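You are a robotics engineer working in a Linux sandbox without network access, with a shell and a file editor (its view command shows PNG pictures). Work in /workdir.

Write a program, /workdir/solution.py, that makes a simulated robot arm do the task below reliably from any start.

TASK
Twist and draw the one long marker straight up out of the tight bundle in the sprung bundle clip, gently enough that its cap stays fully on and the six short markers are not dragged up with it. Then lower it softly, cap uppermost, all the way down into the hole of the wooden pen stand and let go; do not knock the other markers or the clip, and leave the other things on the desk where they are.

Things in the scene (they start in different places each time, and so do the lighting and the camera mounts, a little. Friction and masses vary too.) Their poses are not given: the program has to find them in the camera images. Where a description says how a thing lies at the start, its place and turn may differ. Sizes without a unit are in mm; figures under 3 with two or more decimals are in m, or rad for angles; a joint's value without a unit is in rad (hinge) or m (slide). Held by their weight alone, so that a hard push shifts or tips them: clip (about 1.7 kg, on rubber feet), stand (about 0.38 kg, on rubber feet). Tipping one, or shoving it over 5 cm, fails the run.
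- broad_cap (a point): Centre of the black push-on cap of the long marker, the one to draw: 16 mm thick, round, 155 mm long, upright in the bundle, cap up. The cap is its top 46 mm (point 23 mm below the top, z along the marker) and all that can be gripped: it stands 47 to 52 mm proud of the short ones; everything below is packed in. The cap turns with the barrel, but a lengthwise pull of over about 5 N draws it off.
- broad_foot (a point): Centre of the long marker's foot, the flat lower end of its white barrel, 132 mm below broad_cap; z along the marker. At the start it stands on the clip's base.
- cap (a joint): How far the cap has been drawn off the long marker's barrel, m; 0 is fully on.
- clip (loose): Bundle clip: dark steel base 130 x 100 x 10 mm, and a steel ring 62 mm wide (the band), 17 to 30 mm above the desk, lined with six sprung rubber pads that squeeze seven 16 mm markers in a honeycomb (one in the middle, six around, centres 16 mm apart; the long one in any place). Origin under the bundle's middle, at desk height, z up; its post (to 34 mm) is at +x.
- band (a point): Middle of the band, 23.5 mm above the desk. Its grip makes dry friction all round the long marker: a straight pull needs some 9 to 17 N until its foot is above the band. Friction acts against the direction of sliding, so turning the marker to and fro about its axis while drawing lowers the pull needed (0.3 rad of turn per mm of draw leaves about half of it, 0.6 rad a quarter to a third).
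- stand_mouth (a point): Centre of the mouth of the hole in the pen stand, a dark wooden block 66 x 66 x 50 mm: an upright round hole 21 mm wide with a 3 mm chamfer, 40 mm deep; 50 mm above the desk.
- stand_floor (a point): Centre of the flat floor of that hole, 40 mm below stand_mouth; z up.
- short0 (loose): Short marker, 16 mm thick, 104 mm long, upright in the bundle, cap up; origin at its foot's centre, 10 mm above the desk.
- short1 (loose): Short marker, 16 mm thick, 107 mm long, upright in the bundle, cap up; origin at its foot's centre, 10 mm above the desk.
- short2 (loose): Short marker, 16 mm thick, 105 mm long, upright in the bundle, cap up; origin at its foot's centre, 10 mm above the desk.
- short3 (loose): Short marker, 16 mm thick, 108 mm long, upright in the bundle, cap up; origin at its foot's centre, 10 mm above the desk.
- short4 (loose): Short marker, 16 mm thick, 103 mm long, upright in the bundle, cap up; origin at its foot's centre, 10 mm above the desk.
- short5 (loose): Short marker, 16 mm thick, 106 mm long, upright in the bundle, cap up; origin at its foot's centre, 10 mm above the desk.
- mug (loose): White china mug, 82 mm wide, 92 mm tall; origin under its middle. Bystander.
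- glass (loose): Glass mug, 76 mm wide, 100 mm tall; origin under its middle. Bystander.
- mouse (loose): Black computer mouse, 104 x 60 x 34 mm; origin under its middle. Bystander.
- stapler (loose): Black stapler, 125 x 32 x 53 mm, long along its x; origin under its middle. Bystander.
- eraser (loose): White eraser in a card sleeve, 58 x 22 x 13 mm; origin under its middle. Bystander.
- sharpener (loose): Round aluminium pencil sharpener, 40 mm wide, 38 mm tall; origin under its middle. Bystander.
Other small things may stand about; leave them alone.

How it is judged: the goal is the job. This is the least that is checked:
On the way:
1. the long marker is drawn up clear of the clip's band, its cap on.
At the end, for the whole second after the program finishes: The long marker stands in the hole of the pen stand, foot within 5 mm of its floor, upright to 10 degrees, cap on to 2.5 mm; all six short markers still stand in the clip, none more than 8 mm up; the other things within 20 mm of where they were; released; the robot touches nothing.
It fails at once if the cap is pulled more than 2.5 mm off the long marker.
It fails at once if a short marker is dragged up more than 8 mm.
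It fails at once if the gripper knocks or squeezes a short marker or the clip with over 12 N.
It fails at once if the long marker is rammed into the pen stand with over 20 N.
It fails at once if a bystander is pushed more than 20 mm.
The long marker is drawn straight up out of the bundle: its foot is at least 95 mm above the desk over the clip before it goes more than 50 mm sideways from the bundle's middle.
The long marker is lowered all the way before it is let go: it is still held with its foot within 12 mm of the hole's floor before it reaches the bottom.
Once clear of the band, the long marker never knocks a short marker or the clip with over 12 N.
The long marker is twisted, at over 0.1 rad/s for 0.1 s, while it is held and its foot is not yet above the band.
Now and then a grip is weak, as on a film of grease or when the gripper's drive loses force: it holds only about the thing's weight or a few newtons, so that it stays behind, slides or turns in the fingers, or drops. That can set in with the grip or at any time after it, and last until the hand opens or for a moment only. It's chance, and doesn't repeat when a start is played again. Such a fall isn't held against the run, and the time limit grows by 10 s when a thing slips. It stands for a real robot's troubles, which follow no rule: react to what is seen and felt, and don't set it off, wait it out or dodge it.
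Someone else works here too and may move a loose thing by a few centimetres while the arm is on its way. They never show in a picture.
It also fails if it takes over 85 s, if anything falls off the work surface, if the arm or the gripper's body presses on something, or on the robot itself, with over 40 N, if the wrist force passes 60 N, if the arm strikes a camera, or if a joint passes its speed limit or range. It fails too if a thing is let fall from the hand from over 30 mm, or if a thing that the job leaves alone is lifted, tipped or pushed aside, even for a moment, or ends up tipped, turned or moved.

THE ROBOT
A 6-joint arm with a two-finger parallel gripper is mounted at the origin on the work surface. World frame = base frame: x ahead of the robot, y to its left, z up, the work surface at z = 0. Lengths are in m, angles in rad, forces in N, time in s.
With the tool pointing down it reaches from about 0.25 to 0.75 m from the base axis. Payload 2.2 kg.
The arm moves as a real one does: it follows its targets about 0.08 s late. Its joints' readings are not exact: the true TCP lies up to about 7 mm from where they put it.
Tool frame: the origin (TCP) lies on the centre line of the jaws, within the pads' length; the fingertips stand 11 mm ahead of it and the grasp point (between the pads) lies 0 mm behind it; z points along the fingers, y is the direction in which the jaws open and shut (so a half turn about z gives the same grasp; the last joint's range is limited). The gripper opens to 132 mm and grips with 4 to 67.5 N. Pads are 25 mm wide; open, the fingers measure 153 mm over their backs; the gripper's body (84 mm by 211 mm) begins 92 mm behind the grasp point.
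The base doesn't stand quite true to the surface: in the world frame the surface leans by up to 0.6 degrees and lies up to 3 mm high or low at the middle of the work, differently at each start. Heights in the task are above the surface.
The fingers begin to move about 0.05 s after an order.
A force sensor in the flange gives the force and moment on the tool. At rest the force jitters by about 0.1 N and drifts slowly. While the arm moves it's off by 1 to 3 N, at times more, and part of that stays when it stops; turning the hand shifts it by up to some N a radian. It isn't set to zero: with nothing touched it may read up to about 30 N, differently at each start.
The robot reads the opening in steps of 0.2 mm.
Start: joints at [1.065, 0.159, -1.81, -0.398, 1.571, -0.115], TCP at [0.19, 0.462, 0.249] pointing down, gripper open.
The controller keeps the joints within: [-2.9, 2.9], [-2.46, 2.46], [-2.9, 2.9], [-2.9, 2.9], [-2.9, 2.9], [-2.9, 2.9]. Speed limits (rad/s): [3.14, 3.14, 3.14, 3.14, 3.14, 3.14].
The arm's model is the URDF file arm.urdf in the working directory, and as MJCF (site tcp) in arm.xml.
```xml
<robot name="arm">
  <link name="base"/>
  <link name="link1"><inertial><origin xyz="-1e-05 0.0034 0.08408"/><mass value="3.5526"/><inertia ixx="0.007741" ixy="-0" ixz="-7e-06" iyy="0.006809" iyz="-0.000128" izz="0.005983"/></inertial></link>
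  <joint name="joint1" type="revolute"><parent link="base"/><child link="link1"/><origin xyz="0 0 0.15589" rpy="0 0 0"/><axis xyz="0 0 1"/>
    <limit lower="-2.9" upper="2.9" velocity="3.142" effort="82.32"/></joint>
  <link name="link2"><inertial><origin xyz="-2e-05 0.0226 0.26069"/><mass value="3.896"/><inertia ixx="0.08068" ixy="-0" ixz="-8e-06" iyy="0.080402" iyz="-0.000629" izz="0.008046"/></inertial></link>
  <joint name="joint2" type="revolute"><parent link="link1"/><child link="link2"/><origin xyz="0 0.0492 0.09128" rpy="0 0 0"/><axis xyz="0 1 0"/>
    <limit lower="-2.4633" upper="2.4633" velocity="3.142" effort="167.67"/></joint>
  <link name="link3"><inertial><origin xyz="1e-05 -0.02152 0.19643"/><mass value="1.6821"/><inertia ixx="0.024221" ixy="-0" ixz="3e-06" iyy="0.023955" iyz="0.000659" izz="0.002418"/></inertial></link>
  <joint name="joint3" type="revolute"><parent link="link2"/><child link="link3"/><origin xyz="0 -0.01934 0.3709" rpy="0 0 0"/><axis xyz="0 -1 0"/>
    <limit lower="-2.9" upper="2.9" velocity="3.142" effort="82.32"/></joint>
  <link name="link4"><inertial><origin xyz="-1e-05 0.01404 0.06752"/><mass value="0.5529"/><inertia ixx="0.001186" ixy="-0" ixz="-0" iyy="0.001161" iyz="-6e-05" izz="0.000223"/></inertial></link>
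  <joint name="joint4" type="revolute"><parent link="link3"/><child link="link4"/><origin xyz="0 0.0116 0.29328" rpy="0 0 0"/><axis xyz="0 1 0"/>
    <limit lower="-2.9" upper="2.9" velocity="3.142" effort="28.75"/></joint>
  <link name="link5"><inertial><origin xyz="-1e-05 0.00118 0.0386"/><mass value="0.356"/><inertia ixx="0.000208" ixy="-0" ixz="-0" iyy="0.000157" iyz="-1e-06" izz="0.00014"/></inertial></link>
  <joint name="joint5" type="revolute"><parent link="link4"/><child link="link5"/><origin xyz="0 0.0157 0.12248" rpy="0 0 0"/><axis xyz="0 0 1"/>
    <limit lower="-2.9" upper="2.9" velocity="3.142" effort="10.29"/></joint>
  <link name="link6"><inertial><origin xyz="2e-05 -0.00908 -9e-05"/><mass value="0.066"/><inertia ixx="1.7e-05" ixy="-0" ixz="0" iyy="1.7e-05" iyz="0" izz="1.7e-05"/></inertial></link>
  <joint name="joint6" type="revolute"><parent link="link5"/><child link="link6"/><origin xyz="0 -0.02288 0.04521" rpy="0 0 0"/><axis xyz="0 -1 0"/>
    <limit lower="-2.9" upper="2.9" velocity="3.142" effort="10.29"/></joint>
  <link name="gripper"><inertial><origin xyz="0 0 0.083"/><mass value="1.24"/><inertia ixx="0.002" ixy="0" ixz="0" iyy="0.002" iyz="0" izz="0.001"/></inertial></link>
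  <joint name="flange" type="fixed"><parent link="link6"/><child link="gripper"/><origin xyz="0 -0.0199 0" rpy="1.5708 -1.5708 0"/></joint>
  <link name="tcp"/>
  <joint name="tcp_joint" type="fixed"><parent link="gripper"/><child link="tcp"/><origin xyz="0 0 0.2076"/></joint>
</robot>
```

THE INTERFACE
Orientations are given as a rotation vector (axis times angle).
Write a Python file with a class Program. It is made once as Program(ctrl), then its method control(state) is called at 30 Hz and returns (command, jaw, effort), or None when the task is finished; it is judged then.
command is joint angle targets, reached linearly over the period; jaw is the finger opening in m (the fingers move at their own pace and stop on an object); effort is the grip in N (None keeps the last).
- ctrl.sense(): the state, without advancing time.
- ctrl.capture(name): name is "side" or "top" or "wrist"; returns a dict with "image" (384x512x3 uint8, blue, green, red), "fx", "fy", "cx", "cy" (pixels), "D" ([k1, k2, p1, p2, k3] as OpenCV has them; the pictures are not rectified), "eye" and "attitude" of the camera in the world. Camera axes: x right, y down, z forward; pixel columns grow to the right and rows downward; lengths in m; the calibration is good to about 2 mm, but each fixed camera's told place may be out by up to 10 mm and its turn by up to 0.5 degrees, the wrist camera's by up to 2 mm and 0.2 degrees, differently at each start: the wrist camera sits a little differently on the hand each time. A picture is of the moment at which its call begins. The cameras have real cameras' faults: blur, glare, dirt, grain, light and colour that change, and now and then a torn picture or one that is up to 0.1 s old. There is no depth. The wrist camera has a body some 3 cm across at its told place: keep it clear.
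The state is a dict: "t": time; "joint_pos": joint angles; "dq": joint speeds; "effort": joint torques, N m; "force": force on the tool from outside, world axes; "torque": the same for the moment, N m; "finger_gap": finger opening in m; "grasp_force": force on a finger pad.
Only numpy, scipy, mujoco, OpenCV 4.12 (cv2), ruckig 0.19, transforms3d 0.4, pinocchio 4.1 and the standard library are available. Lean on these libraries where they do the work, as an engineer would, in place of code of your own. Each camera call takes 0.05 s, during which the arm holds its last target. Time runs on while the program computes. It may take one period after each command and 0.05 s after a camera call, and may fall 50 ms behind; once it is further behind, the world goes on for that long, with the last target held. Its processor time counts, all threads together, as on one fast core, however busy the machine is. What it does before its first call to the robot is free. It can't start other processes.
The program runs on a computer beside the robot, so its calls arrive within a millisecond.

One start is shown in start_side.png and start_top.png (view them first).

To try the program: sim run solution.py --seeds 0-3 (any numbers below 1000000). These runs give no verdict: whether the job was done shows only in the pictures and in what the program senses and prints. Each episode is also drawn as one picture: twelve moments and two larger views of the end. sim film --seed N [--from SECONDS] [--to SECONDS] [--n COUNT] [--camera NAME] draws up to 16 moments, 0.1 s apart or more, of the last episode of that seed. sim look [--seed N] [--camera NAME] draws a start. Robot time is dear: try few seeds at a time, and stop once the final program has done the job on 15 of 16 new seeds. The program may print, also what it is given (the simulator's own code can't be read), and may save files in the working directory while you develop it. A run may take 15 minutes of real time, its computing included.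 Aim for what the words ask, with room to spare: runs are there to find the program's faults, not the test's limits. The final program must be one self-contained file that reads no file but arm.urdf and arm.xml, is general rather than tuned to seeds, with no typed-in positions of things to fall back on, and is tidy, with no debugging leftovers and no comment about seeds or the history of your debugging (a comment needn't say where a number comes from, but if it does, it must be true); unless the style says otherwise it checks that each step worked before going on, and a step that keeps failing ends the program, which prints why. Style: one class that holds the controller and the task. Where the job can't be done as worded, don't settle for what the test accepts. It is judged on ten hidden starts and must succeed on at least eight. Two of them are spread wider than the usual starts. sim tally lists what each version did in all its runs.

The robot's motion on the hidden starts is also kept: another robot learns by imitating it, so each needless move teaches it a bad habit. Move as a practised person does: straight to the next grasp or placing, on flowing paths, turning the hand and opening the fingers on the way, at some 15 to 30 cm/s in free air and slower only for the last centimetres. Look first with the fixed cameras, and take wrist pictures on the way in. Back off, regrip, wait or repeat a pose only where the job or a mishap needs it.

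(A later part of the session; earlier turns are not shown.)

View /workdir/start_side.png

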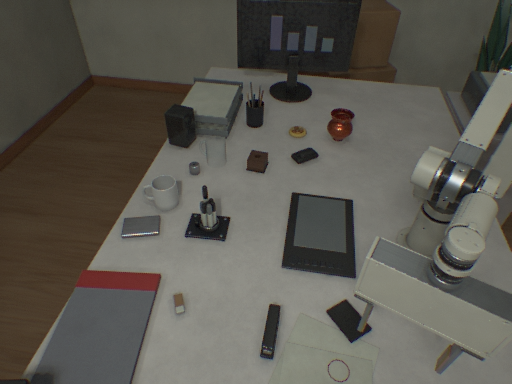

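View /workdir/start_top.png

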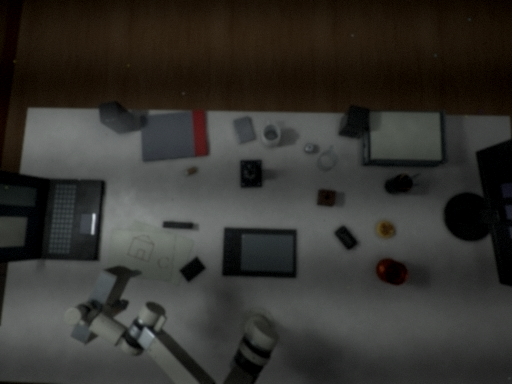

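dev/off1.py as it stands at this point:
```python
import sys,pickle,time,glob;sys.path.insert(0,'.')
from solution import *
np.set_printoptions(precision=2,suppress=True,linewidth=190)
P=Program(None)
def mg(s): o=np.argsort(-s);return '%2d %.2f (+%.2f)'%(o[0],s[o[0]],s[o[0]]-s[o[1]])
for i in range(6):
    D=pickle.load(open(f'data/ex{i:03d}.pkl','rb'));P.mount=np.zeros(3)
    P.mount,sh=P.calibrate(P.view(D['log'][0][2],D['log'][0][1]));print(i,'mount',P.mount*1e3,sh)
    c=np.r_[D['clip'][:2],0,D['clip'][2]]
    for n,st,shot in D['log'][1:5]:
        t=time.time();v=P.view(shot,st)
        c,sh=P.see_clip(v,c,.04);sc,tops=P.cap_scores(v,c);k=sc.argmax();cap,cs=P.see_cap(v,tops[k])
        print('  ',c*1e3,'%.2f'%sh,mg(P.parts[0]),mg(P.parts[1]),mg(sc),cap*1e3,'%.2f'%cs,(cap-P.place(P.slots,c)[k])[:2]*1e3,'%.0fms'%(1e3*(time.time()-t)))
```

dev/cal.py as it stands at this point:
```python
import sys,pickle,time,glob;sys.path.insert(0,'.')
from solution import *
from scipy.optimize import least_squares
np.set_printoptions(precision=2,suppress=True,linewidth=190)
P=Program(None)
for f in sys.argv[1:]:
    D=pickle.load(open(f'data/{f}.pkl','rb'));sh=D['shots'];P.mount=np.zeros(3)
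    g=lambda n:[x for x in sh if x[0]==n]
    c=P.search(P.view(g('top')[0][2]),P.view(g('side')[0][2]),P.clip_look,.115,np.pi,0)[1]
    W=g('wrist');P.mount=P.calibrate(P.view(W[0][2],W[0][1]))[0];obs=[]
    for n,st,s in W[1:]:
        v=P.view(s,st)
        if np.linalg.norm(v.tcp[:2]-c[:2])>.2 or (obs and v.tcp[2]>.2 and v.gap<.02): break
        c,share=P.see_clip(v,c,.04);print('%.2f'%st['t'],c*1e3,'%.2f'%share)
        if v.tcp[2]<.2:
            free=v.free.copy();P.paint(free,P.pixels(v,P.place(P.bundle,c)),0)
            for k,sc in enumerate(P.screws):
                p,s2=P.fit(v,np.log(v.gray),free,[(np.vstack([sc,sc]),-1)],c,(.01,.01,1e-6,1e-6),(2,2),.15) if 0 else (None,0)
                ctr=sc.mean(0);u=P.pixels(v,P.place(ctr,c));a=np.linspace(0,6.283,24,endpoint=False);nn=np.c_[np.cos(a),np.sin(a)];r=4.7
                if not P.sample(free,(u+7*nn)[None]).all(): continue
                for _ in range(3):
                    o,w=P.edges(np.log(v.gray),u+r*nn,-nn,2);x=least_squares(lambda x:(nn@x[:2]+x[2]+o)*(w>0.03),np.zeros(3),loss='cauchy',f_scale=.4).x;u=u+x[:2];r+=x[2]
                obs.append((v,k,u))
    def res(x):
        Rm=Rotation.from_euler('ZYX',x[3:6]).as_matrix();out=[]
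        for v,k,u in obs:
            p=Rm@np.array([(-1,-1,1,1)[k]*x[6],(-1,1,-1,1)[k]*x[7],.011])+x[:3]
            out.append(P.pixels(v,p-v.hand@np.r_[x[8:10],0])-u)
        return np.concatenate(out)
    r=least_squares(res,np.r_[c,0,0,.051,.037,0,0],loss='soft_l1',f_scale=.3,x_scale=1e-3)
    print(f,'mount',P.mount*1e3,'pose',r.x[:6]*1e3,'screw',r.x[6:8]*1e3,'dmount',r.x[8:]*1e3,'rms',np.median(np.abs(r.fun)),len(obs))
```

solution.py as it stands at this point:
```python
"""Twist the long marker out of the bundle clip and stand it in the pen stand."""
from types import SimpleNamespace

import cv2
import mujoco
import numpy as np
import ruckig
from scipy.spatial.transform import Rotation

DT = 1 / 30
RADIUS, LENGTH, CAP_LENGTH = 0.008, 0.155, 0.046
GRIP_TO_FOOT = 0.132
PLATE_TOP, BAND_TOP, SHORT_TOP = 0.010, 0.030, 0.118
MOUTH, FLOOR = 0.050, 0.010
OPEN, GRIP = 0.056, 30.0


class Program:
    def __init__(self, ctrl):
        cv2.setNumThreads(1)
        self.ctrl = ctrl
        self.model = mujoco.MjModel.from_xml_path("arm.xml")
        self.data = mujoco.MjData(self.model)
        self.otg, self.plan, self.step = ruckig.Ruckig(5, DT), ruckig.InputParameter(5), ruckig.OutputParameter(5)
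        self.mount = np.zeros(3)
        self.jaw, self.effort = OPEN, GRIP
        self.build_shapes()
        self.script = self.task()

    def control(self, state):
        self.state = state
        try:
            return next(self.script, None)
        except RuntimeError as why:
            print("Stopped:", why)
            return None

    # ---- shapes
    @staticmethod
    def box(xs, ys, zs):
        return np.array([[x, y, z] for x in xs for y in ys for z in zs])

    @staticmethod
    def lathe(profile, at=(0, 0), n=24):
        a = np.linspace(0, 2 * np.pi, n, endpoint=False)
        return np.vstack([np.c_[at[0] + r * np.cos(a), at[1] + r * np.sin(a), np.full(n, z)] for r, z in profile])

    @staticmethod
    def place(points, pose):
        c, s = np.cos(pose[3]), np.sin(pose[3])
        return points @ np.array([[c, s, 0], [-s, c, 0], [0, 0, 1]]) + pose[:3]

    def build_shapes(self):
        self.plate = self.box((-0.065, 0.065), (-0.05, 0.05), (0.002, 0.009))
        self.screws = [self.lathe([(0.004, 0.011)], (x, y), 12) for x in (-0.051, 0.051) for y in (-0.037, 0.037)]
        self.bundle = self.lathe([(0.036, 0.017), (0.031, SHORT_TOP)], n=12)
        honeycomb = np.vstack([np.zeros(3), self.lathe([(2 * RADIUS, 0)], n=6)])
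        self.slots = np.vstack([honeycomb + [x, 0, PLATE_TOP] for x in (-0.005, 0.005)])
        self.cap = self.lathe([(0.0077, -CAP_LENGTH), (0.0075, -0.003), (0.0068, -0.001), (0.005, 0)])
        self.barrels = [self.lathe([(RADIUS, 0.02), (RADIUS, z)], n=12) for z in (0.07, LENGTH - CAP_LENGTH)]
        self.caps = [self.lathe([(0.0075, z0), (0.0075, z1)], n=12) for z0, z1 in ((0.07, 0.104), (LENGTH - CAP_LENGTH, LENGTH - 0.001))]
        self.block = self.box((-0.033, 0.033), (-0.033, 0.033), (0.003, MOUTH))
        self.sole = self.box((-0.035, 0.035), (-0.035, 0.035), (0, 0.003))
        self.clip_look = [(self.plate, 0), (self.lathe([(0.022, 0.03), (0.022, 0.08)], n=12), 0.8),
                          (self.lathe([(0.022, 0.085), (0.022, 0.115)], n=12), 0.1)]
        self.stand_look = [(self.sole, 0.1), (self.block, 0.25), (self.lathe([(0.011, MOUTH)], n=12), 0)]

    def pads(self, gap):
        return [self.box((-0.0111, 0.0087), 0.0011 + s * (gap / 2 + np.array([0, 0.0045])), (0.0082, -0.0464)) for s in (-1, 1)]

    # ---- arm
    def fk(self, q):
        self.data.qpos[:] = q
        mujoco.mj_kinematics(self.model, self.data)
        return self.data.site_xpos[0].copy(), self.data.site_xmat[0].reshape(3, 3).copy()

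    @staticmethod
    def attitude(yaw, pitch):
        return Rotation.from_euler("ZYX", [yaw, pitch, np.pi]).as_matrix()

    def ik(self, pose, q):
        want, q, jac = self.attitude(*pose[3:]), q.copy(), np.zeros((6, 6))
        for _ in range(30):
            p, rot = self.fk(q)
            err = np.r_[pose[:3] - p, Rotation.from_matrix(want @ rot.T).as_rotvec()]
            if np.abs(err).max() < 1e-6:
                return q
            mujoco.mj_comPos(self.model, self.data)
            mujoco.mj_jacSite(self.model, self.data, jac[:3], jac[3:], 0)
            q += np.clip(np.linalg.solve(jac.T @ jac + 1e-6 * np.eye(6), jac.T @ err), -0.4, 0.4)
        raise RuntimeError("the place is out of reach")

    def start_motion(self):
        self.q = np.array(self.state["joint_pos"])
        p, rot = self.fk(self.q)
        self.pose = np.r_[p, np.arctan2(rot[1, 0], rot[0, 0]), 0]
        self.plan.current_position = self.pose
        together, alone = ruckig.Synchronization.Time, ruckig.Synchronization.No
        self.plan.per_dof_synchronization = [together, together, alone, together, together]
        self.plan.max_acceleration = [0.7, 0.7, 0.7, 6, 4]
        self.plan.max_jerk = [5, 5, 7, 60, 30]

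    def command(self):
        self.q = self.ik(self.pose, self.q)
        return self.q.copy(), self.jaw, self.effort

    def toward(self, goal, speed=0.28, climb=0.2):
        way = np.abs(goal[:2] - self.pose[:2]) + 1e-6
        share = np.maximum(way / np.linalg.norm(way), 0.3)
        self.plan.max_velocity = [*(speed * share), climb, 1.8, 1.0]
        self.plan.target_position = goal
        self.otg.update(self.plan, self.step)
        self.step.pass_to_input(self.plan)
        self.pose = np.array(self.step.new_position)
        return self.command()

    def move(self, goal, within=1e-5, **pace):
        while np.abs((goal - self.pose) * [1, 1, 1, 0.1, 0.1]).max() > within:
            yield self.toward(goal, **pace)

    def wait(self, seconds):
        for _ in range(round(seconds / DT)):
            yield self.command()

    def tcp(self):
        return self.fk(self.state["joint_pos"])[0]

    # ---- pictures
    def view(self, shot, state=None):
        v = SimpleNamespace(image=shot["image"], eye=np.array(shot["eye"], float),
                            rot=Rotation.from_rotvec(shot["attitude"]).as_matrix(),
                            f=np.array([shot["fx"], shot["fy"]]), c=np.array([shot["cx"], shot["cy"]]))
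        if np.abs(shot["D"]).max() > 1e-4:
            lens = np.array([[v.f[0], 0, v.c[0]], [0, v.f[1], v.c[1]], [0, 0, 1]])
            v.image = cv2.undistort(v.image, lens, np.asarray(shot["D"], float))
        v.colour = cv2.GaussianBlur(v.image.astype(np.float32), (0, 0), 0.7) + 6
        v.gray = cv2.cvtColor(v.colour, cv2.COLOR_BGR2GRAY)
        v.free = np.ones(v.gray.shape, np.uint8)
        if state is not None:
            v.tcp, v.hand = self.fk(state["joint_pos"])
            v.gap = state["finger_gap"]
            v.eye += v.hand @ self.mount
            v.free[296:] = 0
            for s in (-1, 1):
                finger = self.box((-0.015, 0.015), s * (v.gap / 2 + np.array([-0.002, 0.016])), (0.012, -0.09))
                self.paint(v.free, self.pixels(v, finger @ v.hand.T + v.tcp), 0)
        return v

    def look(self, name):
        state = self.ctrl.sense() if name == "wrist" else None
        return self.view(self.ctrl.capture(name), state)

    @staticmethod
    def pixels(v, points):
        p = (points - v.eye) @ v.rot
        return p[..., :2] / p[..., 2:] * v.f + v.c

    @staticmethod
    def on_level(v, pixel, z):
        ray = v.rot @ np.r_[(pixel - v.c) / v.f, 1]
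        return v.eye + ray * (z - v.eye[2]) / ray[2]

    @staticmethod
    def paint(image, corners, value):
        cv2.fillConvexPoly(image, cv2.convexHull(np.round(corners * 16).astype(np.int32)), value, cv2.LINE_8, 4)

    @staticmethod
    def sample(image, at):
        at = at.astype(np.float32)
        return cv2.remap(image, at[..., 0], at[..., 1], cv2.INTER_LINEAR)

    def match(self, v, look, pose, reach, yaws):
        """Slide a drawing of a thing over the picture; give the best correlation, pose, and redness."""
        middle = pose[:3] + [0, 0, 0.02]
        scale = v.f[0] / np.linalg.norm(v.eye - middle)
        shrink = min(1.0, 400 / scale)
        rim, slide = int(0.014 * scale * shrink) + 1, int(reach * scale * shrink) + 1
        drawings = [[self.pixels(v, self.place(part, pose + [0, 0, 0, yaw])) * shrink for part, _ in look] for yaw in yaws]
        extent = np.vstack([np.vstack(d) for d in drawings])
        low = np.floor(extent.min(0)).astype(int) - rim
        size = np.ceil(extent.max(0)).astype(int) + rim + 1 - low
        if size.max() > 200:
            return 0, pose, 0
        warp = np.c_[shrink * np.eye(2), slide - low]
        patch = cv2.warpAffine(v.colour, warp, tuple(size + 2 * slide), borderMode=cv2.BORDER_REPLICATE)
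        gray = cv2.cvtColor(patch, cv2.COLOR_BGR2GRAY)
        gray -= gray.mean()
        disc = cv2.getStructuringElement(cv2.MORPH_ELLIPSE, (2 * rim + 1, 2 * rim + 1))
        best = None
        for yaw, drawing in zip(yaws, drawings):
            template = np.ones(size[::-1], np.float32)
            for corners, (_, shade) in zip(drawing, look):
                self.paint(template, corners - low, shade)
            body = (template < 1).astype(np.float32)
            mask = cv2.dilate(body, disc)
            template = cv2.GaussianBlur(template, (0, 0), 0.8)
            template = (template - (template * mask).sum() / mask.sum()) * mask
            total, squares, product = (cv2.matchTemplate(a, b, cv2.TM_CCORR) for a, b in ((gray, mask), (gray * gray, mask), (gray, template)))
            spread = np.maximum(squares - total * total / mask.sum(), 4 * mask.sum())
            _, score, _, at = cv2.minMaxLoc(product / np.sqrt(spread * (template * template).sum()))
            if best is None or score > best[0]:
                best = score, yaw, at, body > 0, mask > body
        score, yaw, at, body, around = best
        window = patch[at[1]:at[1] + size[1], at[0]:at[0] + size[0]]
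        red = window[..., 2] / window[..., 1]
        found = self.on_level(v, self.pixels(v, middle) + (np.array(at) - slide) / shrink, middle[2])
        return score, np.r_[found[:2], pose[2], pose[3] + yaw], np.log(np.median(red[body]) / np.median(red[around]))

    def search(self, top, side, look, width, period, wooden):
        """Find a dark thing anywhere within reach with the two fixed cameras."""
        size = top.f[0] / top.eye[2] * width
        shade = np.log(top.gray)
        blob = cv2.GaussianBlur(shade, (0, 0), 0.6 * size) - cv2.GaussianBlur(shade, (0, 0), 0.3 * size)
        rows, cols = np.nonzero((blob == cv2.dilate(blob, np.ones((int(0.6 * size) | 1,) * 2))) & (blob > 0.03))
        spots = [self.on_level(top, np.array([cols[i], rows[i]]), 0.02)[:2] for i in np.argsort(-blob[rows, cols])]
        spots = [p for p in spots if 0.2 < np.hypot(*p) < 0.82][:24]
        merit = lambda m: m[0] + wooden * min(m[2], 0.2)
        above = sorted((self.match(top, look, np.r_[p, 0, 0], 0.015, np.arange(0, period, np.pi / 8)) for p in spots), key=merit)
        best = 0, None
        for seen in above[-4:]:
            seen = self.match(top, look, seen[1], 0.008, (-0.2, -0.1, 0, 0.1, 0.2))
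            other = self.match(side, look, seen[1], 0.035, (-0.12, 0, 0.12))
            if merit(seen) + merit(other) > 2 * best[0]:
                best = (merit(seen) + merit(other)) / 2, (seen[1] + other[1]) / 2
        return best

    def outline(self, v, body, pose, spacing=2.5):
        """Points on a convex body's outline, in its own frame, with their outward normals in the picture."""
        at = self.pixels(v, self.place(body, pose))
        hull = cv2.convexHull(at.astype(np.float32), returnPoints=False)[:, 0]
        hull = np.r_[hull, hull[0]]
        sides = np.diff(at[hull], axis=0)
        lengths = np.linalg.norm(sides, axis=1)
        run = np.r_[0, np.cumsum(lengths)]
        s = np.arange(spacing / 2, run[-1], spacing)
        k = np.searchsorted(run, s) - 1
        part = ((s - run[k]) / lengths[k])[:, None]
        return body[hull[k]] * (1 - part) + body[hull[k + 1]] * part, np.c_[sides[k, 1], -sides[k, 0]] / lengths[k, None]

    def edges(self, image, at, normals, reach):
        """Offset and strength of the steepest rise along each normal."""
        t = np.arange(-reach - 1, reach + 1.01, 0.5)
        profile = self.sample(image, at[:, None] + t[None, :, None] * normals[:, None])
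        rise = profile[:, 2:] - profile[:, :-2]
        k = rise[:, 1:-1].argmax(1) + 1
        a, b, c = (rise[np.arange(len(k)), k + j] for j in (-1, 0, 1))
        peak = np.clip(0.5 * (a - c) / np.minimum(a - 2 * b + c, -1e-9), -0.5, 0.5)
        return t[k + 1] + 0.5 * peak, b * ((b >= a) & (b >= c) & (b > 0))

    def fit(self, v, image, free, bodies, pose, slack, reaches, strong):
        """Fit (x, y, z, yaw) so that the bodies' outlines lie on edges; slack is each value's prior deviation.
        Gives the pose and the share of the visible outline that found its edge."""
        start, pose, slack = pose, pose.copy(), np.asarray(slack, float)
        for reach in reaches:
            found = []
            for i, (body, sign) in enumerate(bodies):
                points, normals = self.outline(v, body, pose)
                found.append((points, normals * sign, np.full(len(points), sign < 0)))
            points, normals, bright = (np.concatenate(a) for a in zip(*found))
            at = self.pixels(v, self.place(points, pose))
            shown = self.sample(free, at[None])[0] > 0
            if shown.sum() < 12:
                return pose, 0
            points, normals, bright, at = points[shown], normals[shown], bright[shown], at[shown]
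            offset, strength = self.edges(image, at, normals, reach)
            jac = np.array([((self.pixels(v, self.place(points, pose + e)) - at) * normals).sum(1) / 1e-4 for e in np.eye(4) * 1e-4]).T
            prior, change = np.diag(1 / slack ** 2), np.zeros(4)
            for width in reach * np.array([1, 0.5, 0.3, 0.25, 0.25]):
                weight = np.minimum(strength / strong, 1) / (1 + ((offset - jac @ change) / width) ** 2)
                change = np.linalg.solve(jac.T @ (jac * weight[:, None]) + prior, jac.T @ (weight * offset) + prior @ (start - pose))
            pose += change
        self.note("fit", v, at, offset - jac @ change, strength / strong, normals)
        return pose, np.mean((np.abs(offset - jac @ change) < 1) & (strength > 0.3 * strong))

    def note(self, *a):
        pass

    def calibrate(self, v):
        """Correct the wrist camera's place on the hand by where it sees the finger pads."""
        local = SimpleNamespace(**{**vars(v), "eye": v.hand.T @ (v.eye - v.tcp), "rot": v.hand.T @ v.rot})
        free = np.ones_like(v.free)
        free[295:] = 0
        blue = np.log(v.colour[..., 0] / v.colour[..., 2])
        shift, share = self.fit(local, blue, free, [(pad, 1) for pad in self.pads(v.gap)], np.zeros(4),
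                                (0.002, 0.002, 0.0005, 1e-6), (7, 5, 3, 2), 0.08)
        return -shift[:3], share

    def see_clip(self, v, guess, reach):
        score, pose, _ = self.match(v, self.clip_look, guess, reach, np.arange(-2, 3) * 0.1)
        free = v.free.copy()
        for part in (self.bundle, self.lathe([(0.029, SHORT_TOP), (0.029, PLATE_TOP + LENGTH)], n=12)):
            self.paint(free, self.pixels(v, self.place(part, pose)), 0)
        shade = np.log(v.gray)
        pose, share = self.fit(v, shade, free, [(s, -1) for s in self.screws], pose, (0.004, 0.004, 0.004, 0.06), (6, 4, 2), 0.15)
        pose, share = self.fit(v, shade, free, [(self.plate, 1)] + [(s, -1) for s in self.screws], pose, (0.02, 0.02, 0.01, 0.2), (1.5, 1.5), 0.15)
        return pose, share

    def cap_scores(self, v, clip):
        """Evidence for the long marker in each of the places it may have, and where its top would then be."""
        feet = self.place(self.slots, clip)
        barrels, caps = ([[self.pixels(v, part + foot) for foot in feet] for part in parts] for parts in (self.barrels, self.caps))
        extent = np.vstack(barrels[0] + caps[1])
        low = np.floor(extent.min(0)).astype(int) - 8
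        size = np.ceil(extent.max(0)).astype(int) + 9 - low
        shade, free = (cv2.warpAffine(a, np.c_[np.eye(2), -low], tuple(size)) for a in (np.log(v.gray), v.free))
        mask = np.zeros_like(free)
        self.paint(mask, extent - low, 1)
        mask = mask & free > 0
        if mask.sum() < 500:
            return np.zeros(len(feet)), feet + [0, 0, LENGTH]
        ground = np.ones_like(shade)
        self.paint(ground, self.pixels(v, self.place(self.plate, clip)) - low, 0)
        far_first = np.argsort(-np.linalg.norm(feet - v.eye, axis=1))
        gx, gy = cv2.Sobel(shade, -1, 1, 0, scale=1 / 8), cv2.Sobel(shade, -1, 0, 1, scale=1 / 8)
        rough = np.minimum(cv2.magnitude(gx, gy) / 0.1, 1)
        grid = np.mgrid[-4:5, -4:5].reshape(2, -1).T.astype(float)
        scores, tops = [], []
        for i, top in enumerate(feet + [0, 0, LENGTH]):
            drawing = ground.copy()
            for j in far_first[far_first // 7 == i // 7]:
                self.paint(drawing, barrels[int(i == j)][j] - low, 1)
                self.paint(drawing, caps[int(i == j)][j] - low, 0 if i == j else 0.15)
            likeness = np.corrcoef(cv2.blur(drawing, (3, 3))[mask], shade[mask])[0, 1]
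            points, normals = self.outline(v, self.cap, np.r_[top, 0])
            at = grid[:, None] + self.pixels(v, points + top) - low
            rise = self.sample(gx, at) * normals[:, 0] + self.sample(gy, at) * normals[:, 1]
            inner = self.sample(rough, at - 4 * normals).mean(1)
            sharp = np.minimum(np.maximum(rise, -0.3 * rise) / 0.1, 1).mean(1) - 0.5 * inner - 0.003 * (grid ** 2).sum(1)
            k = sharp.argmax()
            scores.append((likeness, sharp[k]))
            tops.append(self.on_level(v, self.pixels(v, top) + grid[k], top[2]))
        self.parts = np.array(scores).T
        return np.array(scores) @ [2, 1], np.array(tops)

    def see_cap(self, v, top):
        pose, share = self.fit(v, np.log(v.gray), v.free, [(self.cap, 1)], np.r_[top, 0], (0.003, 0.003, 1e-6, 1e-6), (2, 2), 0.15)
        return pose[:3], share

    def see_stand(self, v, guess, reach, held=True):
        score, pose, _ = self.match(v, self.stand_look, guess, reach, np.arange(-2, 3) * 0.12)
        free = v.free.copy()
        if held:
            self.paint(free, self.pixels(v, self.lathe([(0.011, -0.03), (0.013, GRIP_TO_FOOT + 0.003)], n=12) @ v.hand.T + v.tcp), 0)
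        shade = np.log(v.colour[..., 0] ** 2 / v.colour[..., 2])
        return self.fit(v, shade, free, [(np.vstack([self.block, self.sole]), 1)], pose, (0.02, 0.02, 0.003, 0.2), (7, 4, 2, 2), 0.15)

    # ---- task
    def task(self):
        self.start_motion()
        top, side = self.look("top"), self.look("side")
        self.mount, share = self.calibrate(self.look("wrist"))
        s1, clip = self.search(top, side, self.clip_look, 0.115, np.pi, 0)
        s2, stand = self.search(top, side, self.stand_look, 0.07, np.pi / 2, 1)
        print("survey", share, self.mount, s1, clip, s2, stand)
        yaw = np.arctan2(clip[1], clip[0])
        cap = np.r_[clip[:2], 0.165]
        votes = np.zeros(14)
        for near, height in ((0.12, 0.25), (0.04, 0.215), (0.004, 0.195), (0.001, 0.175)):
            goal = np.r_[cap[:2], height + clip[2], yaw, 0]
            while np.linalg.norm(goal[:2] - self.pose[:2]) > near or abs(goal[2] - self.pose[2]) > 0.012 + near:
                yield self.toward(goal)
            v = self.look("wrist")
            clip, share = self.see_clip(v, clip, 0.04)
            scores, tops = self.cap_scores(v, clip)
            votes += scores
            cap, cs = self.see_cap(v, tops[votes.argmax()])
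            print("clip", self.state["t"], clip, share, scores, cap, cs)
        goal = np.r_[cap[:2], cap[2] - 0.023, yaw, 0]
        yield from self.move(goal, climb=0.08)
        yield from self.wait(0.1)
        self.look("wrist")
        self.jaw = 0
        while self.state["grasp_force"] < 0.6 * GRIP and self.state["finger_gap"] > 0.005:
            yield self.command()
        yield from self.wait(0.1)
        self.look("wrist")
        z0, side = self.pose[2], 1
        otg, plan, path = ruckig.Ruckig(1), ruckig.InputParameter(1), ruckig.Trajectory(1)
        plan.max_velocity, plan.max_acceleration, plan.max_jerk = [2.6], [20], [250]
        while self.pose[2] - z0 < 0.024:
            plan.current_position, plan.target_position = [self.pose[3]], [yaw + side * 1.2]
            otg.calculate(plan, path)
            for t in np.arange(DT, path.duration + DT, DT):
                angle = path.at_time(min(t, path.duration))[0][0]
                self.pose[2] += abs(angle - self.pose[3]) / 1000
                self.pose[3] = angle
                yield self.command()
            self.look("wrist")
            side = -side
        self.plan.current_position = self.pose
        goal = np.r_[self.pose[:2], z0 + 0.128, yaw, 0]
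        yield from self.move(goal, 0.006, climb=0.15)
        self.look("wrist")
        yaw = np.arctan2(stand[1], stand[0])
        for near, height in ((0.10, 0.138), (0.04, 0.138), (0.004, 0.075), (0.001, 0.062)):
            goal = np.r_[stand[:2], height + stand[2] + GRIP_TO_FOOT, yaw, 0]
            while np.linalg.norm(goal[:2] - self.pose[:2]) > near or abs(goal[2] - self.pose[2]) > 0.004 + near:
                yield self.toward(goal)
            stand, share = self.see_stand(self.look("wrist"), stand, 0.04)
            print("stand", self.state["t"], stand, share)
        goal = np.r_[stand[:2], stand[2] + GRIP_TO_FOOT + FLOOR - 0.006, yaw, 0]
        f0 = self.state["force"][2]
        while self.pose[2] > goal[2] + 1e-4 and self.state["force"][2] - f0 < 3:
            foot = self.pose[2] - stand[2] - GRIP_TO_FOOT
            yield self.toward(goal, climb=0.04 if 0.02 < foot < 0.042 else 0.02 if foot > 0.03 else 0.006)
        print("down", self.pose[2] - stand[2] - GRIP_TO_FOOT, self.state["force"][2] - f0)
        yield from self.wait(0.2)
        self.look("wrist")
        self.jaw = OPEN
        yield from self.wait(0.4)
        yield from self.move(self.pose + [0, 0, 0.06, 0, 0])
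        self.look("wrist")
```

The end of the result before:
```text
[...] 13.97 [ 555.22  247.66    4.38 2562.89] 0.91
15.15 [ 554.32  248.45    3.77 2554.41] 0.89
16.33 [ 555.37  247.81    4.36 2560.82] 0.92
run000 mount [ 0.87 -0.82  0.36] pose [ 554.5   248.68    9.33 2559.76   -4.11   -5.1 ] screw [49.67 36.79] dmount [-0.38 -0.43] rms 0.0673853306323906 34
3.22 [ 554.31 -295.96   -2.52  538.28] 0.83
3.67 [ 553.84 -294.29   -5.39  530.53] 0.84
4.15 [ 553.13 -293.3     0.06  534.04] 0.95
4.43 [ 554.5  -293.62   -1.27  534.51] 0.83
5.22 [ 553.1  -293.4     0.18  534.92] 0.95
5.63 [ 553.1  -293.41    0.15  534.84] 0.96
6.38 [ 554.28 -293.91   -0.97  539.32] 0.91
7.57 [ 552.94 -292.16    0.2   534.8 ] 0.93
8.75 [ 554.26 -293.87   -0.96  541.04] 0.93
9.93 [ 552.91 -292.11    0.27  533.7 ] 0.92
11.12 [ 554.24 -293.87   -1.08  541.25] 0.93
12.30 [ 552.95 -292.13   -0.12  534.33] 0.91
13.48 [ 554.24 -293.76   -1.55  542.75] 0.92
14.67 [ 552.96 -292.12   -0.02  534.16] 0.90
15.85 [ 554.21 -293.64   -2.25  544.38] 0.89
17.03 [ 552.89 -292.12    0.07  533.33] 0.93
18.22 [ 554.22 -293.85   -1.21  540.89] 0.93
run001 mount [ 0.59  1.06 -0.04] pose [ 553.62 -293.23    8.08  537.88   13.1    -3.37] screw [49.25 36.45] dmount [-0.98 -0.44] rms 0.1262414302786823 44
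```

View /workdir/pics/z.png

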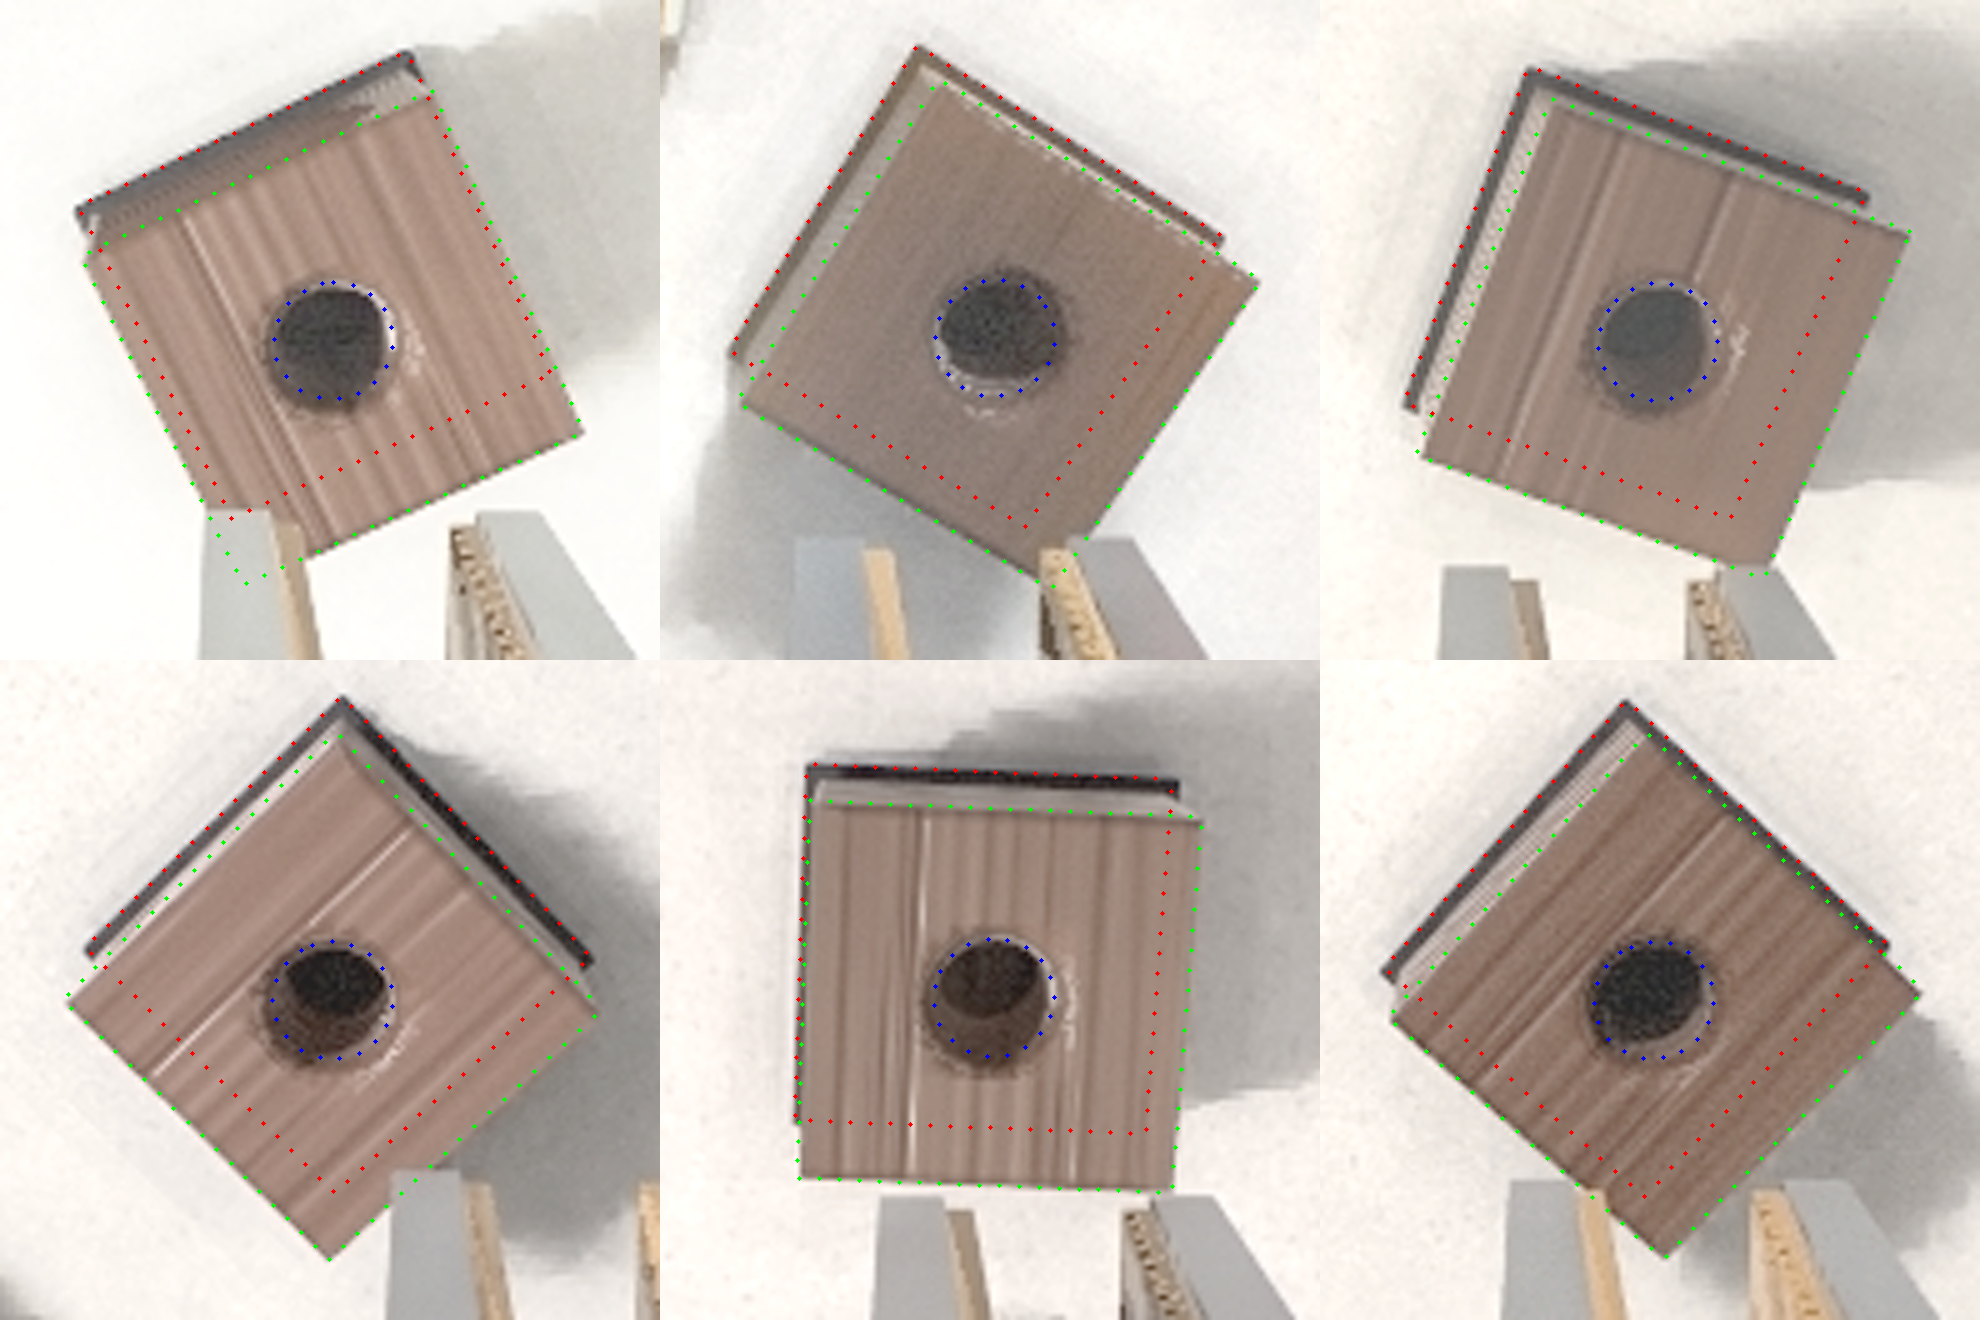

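```bash
cd /workdir; python - <<'E'
s=open('solution.py').read()
s=s.replace("(-0.051, 0.051)","(-0.05, 0.05)").replace("self.box((-0.035, 0.035), (-0.035, 0.035), (0, 0.003))","self.box((-0.036, 0.036), (-0.036, 0.036), (0, 0.003))")
s=s.replace("rise = profile[:, 2:] - profile[:, :-2]","rise = (profile[:, 2:] - profile[:, :-2]) / (profile.mean(1, keepdims=True) + 1e-6)")
s=s.replace("blue = np.log(v.colour[..., 0] / v.colour[..., 2])","blue = v.colour[..., 0] / v.colour[..., 2]")
s=s.replace("        shade = np.log(v.gray)\n        pose, share = self.fit(v, shade","        shade = v.gray\n        pose, share = self.fit(v, shade")
s=s.replace("self.fit(v, np.log(v.gray), v.free","self.fit(v, v.gray, v.free")
s=s.replace("        self.note(\"fit\", v, at, offset - jac @ change, strength / strong, normals)\n","").replace("    def note(self, *a):\n        pass\n\n","")
s=s.replace("        self.parts = np.array(scores).T\n","")
s=s.replace("OPEN, GRIP = 0.056, 30.0","OPEN, GRIP = 0.066, 30.0")
s=s.replace("        self.clip_look =","""        along = lambda profile: self.lathe(profile)[:, [2, 0, 1]]
        self.held_cap = along([(0.0077, 0.023), (0.0075, -0.020), (0.0068, -0.022), (0.005, -0.023)])
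        self.held_barrel = along([(RADIUS, 0.023), (0.0075, GRIP_TO_FOOT - 0.002)])
        self.clip_look =""")
a=s.index('    def see_stand')
s=s[:a]+'''    def see_stand(self, v, guess, reach):
        score, pose, _ = self.match(v, self.stand_look, guess, reach, np.arange(-2, 3) * 0.12)
        free = v.free.copy()
        if self.held is not None:
            self.paint(free, self.pixels(self.from_hand(v), self.place(self.held_barrel * [1.03, 1.6, 1.6], self.held)), 0)
        shade = v.colour[..., 0] ** 2 / v.colour[..., 2]
        return self.fit(v, shade, free, [(np.vstack([self.block, self.sole]), 1)], pose, (0.02, 0.02, 0.003, 0.2), (7, 4, 2, 2), 0.15)

    @staticmethod
    def from_hand(v):
        """The same view in the hand's frame, with the axes in the order along, across and between the fingers."""
        axes = v.hand[:, [2, 0, 1]]
        return SimpleNamespace(**{**vars(v), "eye": (v.eye - v.tcp) @ axes, "rot": axes.T @ v.rot})

    def scan(self, v, body, sign, pose, axis, steps):
        """Try a body at several steps along one value of its pose; give the pose whose outline shows best, and how well."""
        points, normals = self.outline(v, body, pose, 1.5)
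        tries = pose + np.outer(steps, np.eye(4)[axis])
        at = np.array([self.pixels(v, self.place(points, p)) for p in tries])
        drift = at[len(steps) // 2 + 1] - at[len(steps) // 2]
        facing = (drift * normals).sum(1)
        use = np.abs(facing) > 0.75 * np.abs(facing).max() * np.linalg.norm(drift, axis=1) / np.linalg.norm(drift, axis=1).max()
        outer, inner = (self.sample(v.gray, at[:, use] + d * normals[use]) for d in (1.2, -1.2))
        score = np.tanh(sign * (outer - inner) / (outer + inner + 1e-6) / 0.25).mean(1)
        return tries[score.argmax()], score.max()

    def see_slide(self, v):
        """Update how far the marker has slid along the fingers."""
        steps = np.arange(-0.008, 0.03, 0.0005)
        pose, score = self.scan(self.from_hand(v), self.held_cap, 1, self.held, 0, steps)
        print("  slide", self.state["t"], pose, score)
        if score > 0.25:
            self.held = pose
        return score > 0.25

    def see_foot(self, v):
        """Update how the marker leans in the fingers, from its white foot against the stand."""
        pose, score = self.scan(self.from_hand(v), self.held_barrel, -1, self.held, 3, np.arange(-0.15, 0.15, 0.002))
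        print("  foot", self.state["t"], pose, score)
        if score > 0.3:
            self.held = pose
        return score > 0.3

    # ---- task
    def task(self):
        self.start_motion()
        self.survey()
        yield from self.reach_cap()
        yield from self.draw()
        yield from self.carry()
        yield from self.release()

    def survey(self):
        for _ in range(4):
            top, side = self.look("top"), self.look("side")
            shift, pads_seen = self.calibrate(self.look("wrist"))
            clip_seen, self.clip = self.search(top, side, self.clip_look, 0.115, np.pi, 0)
            stand_seen, self.stand = self.search(top, side, self.stand_look, 0.07, np.pi / 2, 1)
            print("survey", pads_seen, shift, clip_seen, self.clip, stand_seen, self.stand)
            if pads_seen > 0.5 and clip_seen > 0.76 and stand_seen > 0.9:
                self.mount = shift
                return
        raise RuntimeError("the clip, the stand or the fingers cannot be made out")

    def reach_cap(self):
        """Bring the open fingers around the long marker's cap, looking on the way."""
        top, votes, lead = self.clip[:3] + [0, 0, PLATE_TOP + LENGTH], np.zeros(len(self.slots)), 0
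        yaw = np.arctan2(top[1], top[0])
        marks, misses, rest = [0.11, 0.05, 0.015], 0, 0
        self.jaw, dipped = OPEN, False
        while True:
            away = np.linalg.norm(top[:2] - self.pose[:2])
            lined_up = not marks and away < 0.012 and lead > 0.25
            above = -0.023 if lined_up else 0.035 if away < 0.08 else 0.085
            goal = np.r_[top[:2], top[2] + above, yaw, 0]
            yield self.toward(goal, climb=0.1 if lined_up else 0.15)
            rest = rest + 1 if np.abs(goal - self.pose).max() < 3e-4 else 0
            if marks and away < marks[0]:
                marks.pop(0)
            elif lined_up and not dipped and self.pose[2] < top[2] + 0.015:
                dipped = True
            elif rest < 3:
                continue
            v = self.look("wrist")
            clip, seen = self.see_clip(v, self.clip, 0.045 if misses < 2 else 0.08)
            if seen > 0.6:
                self.clip = clip
                scores, tops = self.cap_scores(v, clip)
                votes += scores
                lead = np.diff(np.sort(votes))[-1]
                top, cap_seen = self.see_cap(v, tops[votes.argmax()])
                print("clip", self.state["t"], clip, seen, votes.argmax(), scores.argmax(), lead, top, cap_seen, top - self.place(self.slots, clip)[votes.argmax()], top - v.tcp)
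                if lined_up and rest >= 3 and np.linalg.norm(top - goal[:3] - [0, 0, 0.023]) < 0.002:
                    self.top = top
                    return
            misses += seen <= 0.6 or rest >= 3
            if misses > 12:
                raise RuntimeError("the long marker cannot be made out in the bundle")

    def close(self):
        self.jaw = 0
        for _ in range(45):
            yield self.command()
            if self.state["grasp_force"] > 0.5 * GRIP or self.state["finger_gap"] < RADIUS:
                break
        if not self.holding():
            raise RuntimeError("the fingers closed on nothing")

    def holding(self):
        return abs(self.state["finger_gap"] - 2 * RADIUS) < 0.003

    def foot(self, hand=None):
        """Where the held marker's foot is, by the joint readings or for a given hand pose."""
        p, rot = self.fk(self.state["joint_pos"]) if hand is None else (hand[:3], self.attitude(*hand[3:]))
        return p + rot[:, [2, 0, 1]] @ self.place(np.array([GRIP_TO_FOOT, 0, 0]), self.held)

    def hand_for(self, foot, yaw):
        """The hand pose that holds the marker upright with its foot at the given place."""
        hand = np.array([0, 0, 0, yaw, self.held[3]])
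        hand[:3] = foot - self.foot(hand)
        return hand

    def draw(self):
        """Turn the marker to and fro while drawing it slowly, until its foot has left the band."""
        yield from self.close()
        self.held = np.array([self.tcp()[2] - self.top[2] + 0.023, 0, 0, 0])
        self.see_slide(self.look("wrist"))
        otg, plan, path = ruckig.Ruckig(1), ruckig.InputParameter(1), ruckig.Trajectory(1)
        plan.max_velocity, plan.max_acceleration, plan.max_jerk = [2.7], [20], [250]
        middle, side, base, gripped = self.pose[3], 1, self.foot()[2] - PLATE_TOP, self.held[0]
        while self.foot()[2] - base < BAND_TOP + 0.002:
            plan.current_position, plan.target_position = [self.pose[3]], [middle + side * 1.3]
            otg.calculate(plan, path)
            for t in np.arange(DT, path.duration + DT, DT):
                angle = path.at_time(min(t, path.duration))[0][0]
                twist = np.interp(self.foot()[2] - base, (0.02, BAND_TOP), (1500, 700))
                self.pose[2] += abs(angle - self.pose[3]) / twist
                self.pose[3] = angle
                yield self.command()
            self.see_slide(self.look("wrist"))
            side = -side
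        self.plan.current_position = self.pose
        goal = self.pose.copy()
        goal[2:4] = goal[2] + base + 0.145 - self.foot(goal)[2], middle
        while self.foot(self.pose)[2] - base < 0.09:
            yield self.toward(goal)
        self.see_slide(self.look("wrist"))
        while self.foot(self.pose)[2] - base < SHORT_TOP + 0.012:
            yield self.toward(goal)
        self.cruise = base + 0.145

    def carry(self):
        yaw = np.arctan2(self.stand[1], self.stand[0])
        marks, misses, rest, dipped = [0.10, 0.03], 0, 0, False
        while True:
            mouth = self.stand[:3] + [0, 0, MOUTH]
            away = np.linalg.norm(mouth[:2] - self.foot(self.pose)[:2])
            goal = self.hand_for(np.r_[mouth[:2], mouth[2] + 0.012 if away < 0.05 else self.cruise], yaw)
            yield self.toward(goal)
            rest = rest + 1 if np.abs(goal - self.pose)[:3].max() < 0.002 else 0
            if marks and away < marks[0]:
                marks.pop(0)
            elif not marks and not dipped and self.pose[2] < goal[2] + 0.02:
                dipped = True
            elif rest < 2:
                continue
            v = self.look("wrist")
            self.see_slide(v)
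            stand, seen = self.see_stand(v, self.stand, 0.045 if misses < 2 else 0.08)
            print("stand", self.state["t"], stand, seen)
            if seen > 0.6:
                self.stand = stand
                if dipped and self.see_foot(v) and rest >= 2 and np.linalg.norm(stand[:2] - self.foot(self.pose)[:2]) < 0.002:
                    break
            misses += seen <= 0.6 or rest >= 2
            if misses > 12:
                raise RuntimeError("the stand's hole cannot be lined up with")
        goal = self.hand_for(self.stand[:3] + [0, 0, FLOOR - 0.008], yaw)
        forces = [self.state["force"][2]]
        while self.pose[2] > goal[2] + 1e-4 and forces[-1] - np.median(forces[-15:]) < 3:
            height = self.foot(self.pose)[2] - self.stand[2]
            yield self.toward(goal, climb=np.interp(height, (0.015, 0.024, 0.04, 0.046), (0.008, 0.04, 0.04, 0.025)))
            forces.append(self.state["force"][2])
        print("down", self.state["t"], self.foot() - self.stand[:3], forces[-1] - np.median(forces[-15:]))
        goal = self.pose.copy()
        goal[2] = self.tcp()[2]
        yield from self.move(goal, 2e-4)

    def release(self):
        self.jaw, self.held = OPEN, None
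        while self.state["finger_gap"] < 0.04:
            yield self.command()
        yield from self.move(self.pose + [0, 0, 0.06, 0, 0])
        self.look("wrist")
'''
s=s.replace("self.mount = np.zeros(3)","self.mount, self.held = np.zeros(3), None")
open('solution.py','w').write(s)
E
sed -i 's/np.log(v.gray),u+r/v.gray,u+r/; s/(-1,-1,1,1)\[k\]\*x\[6\],(-1,1,-1,1)\[k\]\*x\[7\]/(-1,-1,1,1)[k]*.05,(-1,1,-1,1)[k]*.037/; s/;print(.%.2f.%st.*$//' dev/cal.py
python dev/cal.py run000 run001; python dev/off1.py 2>&1 | head -3
cat > dev/off3.py <<'E'
import sys,pickle;sys.path.insert(0,'.')
from solution import *
np.set_printoptions(precision=4,suppress=True,linewidth=190)
P=Program(None)
for f in sys.argv[1:]:
    D=pickle.load(open(f'data/{f}.pkl','rb'));W=[x for x in D['shots'] if x[0]=='wrist'];P.mount=np.zeros(3);P.mount=P.calibrate(P.view(W[0][2],W[0][1]))[0];P.held=np.zeros(4);print(f,P.mount)
    for n,st,s in W:
        if st['finger_gap']<.02:
            P.state=st;v=P.view(s,st);P.see_slide(v)
            if st['t']>17 and v.tcp[2]<.22 and v.tcp[2]>.19: P.see_foot(v)
E
python dev/off3.py run000 run001
```

```text
run000 mount [ 0.82 -0.76  0.22] pose [ 554.58  248.6     7.39 2559.96   -4.47   -3.15] screw [28.85 51.98] dmount [ 0.14 -0.61] rms 0.058470913989523865 34
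run001 mount [ 0.59  1.06 -0.09] pose [ 553.9  -293.05    3.34  537.66   12.73   -3.48] screw [46.46 99.52] dmount [ 0.13 -0.69] rms 0.09907461402251982 43
0 mount [ 0.82 -0.76  0.29] 0.7732558139534884
Traceback (most recent call last):
  File "/workdir/dev/off1.py", line 13, in <module>
run000 [ 0.0008 -0.0008  0.0002]
  slide 3.75 [0.002 0.    0.    0.   ] 0.4921721
  slide 4.5 [0.0015 0.     0.     0.    ] 0.6206308
  slide 5.6833 [0.002 0.    0.    0.   ] 0.3901609
  slide 6.8667 [0.0015 0.     0.     0.    ] 0.6470653
  slide 8.05 [0.0015 0.     0.     0.    ] 0.5410598
  slide 9.2333 [0.0015 0.     0.     0.    ] 0.621343
  slide 10.4167 [0.002 0.    0.    0.   ] 0.4566789
  slide 11.6 [0.002 0.    0.    0.   ] 0.5791131
  slide 12.7833 [0.0025 0.     0.     0.    ] 0.4075275
  slide 13.9667 [0.0015 0.     0.     0.    ] 0.620909
  slide 15.15 [0.0035 0.     0.     0.    ] 0.36814213
  slide 16.3333 [0.0015 0.     0.     0.    ] 0.5910926
  slide 17.2833 [0.0025 0.     0.     0.    ] 0.5018705
  slide 18.5333 [0.003 0.    0.    0.   ] 0.3827317
  slide 18.85 [0.003 0.    0.    0.   ] 0.44777253
  slide 19.4 [0.003 0.    0.    0.   ] 0.53926396
  slide 19.65 [0.003 0.    0.    0.   ] 0.5366408
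  foot 19.65 [ 0.003  0.     0.    -0.016] 0.2992683
  slide 21.8667 [0.0035 0.     0.     0.    ] 0.51812005
run001 [ 0.0006  0.0011 -0.0001]
  slide 5.6333 [-0.005  0.     0.     0.   ] 0.78289294
  slide 6.3833 [-0.0055  0.      0.      0.    ] 0.80883104
  slide 7.5667 [-0.005  0.     0.     0.   ] 0.71272653
  slide 8.75 [-0.0055  0.      0.      0.    ] 0.8308329
  slide 9.9333 [-0.005  0.     0.     0.   ] 0.6536095
  slide 11.1167 [-0.0055  0.      0.      0.    ] 0.8193189
  slide 12.3 [-0.005  0.     0.     0.   ] 0.65606576
  slide 13.4833 [-0.0055  0.      0.      0.    ] 0.8065418
  slide 14.6667 [-0.0045  0.      0.      0.    ] 0.6367826
  slide 15.85 [-0.0045  0.      0.      0.    ] 0.71258074
  slide 17.0333 [-0.005  0.     0.     0.   ] 0.62201524
  slide 18.2167 [-0.005  0.     0.     0.   ] 0.7641356
  slide 19.1667 [-0.005  0.     0.     0.   ] 0.7292143
  slide 21.35 [-0.013  0.     0.     0.   ] 0.034217548
  slide 21.6 [-0.005  0.     0.     0.   ] 0.68994576
  slide 22.1833 [-0.005  0.     0.     0.   ] 0.701956
  slide 22.4333 [-0.005  0.     0.     0.   ] 0.714646
  foot 22.4333 [-0.005  0.     0.     0.004] 0.33017036
  slide 26.8833 [-0.005  0.     0.     0.004] 0.72173107
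```

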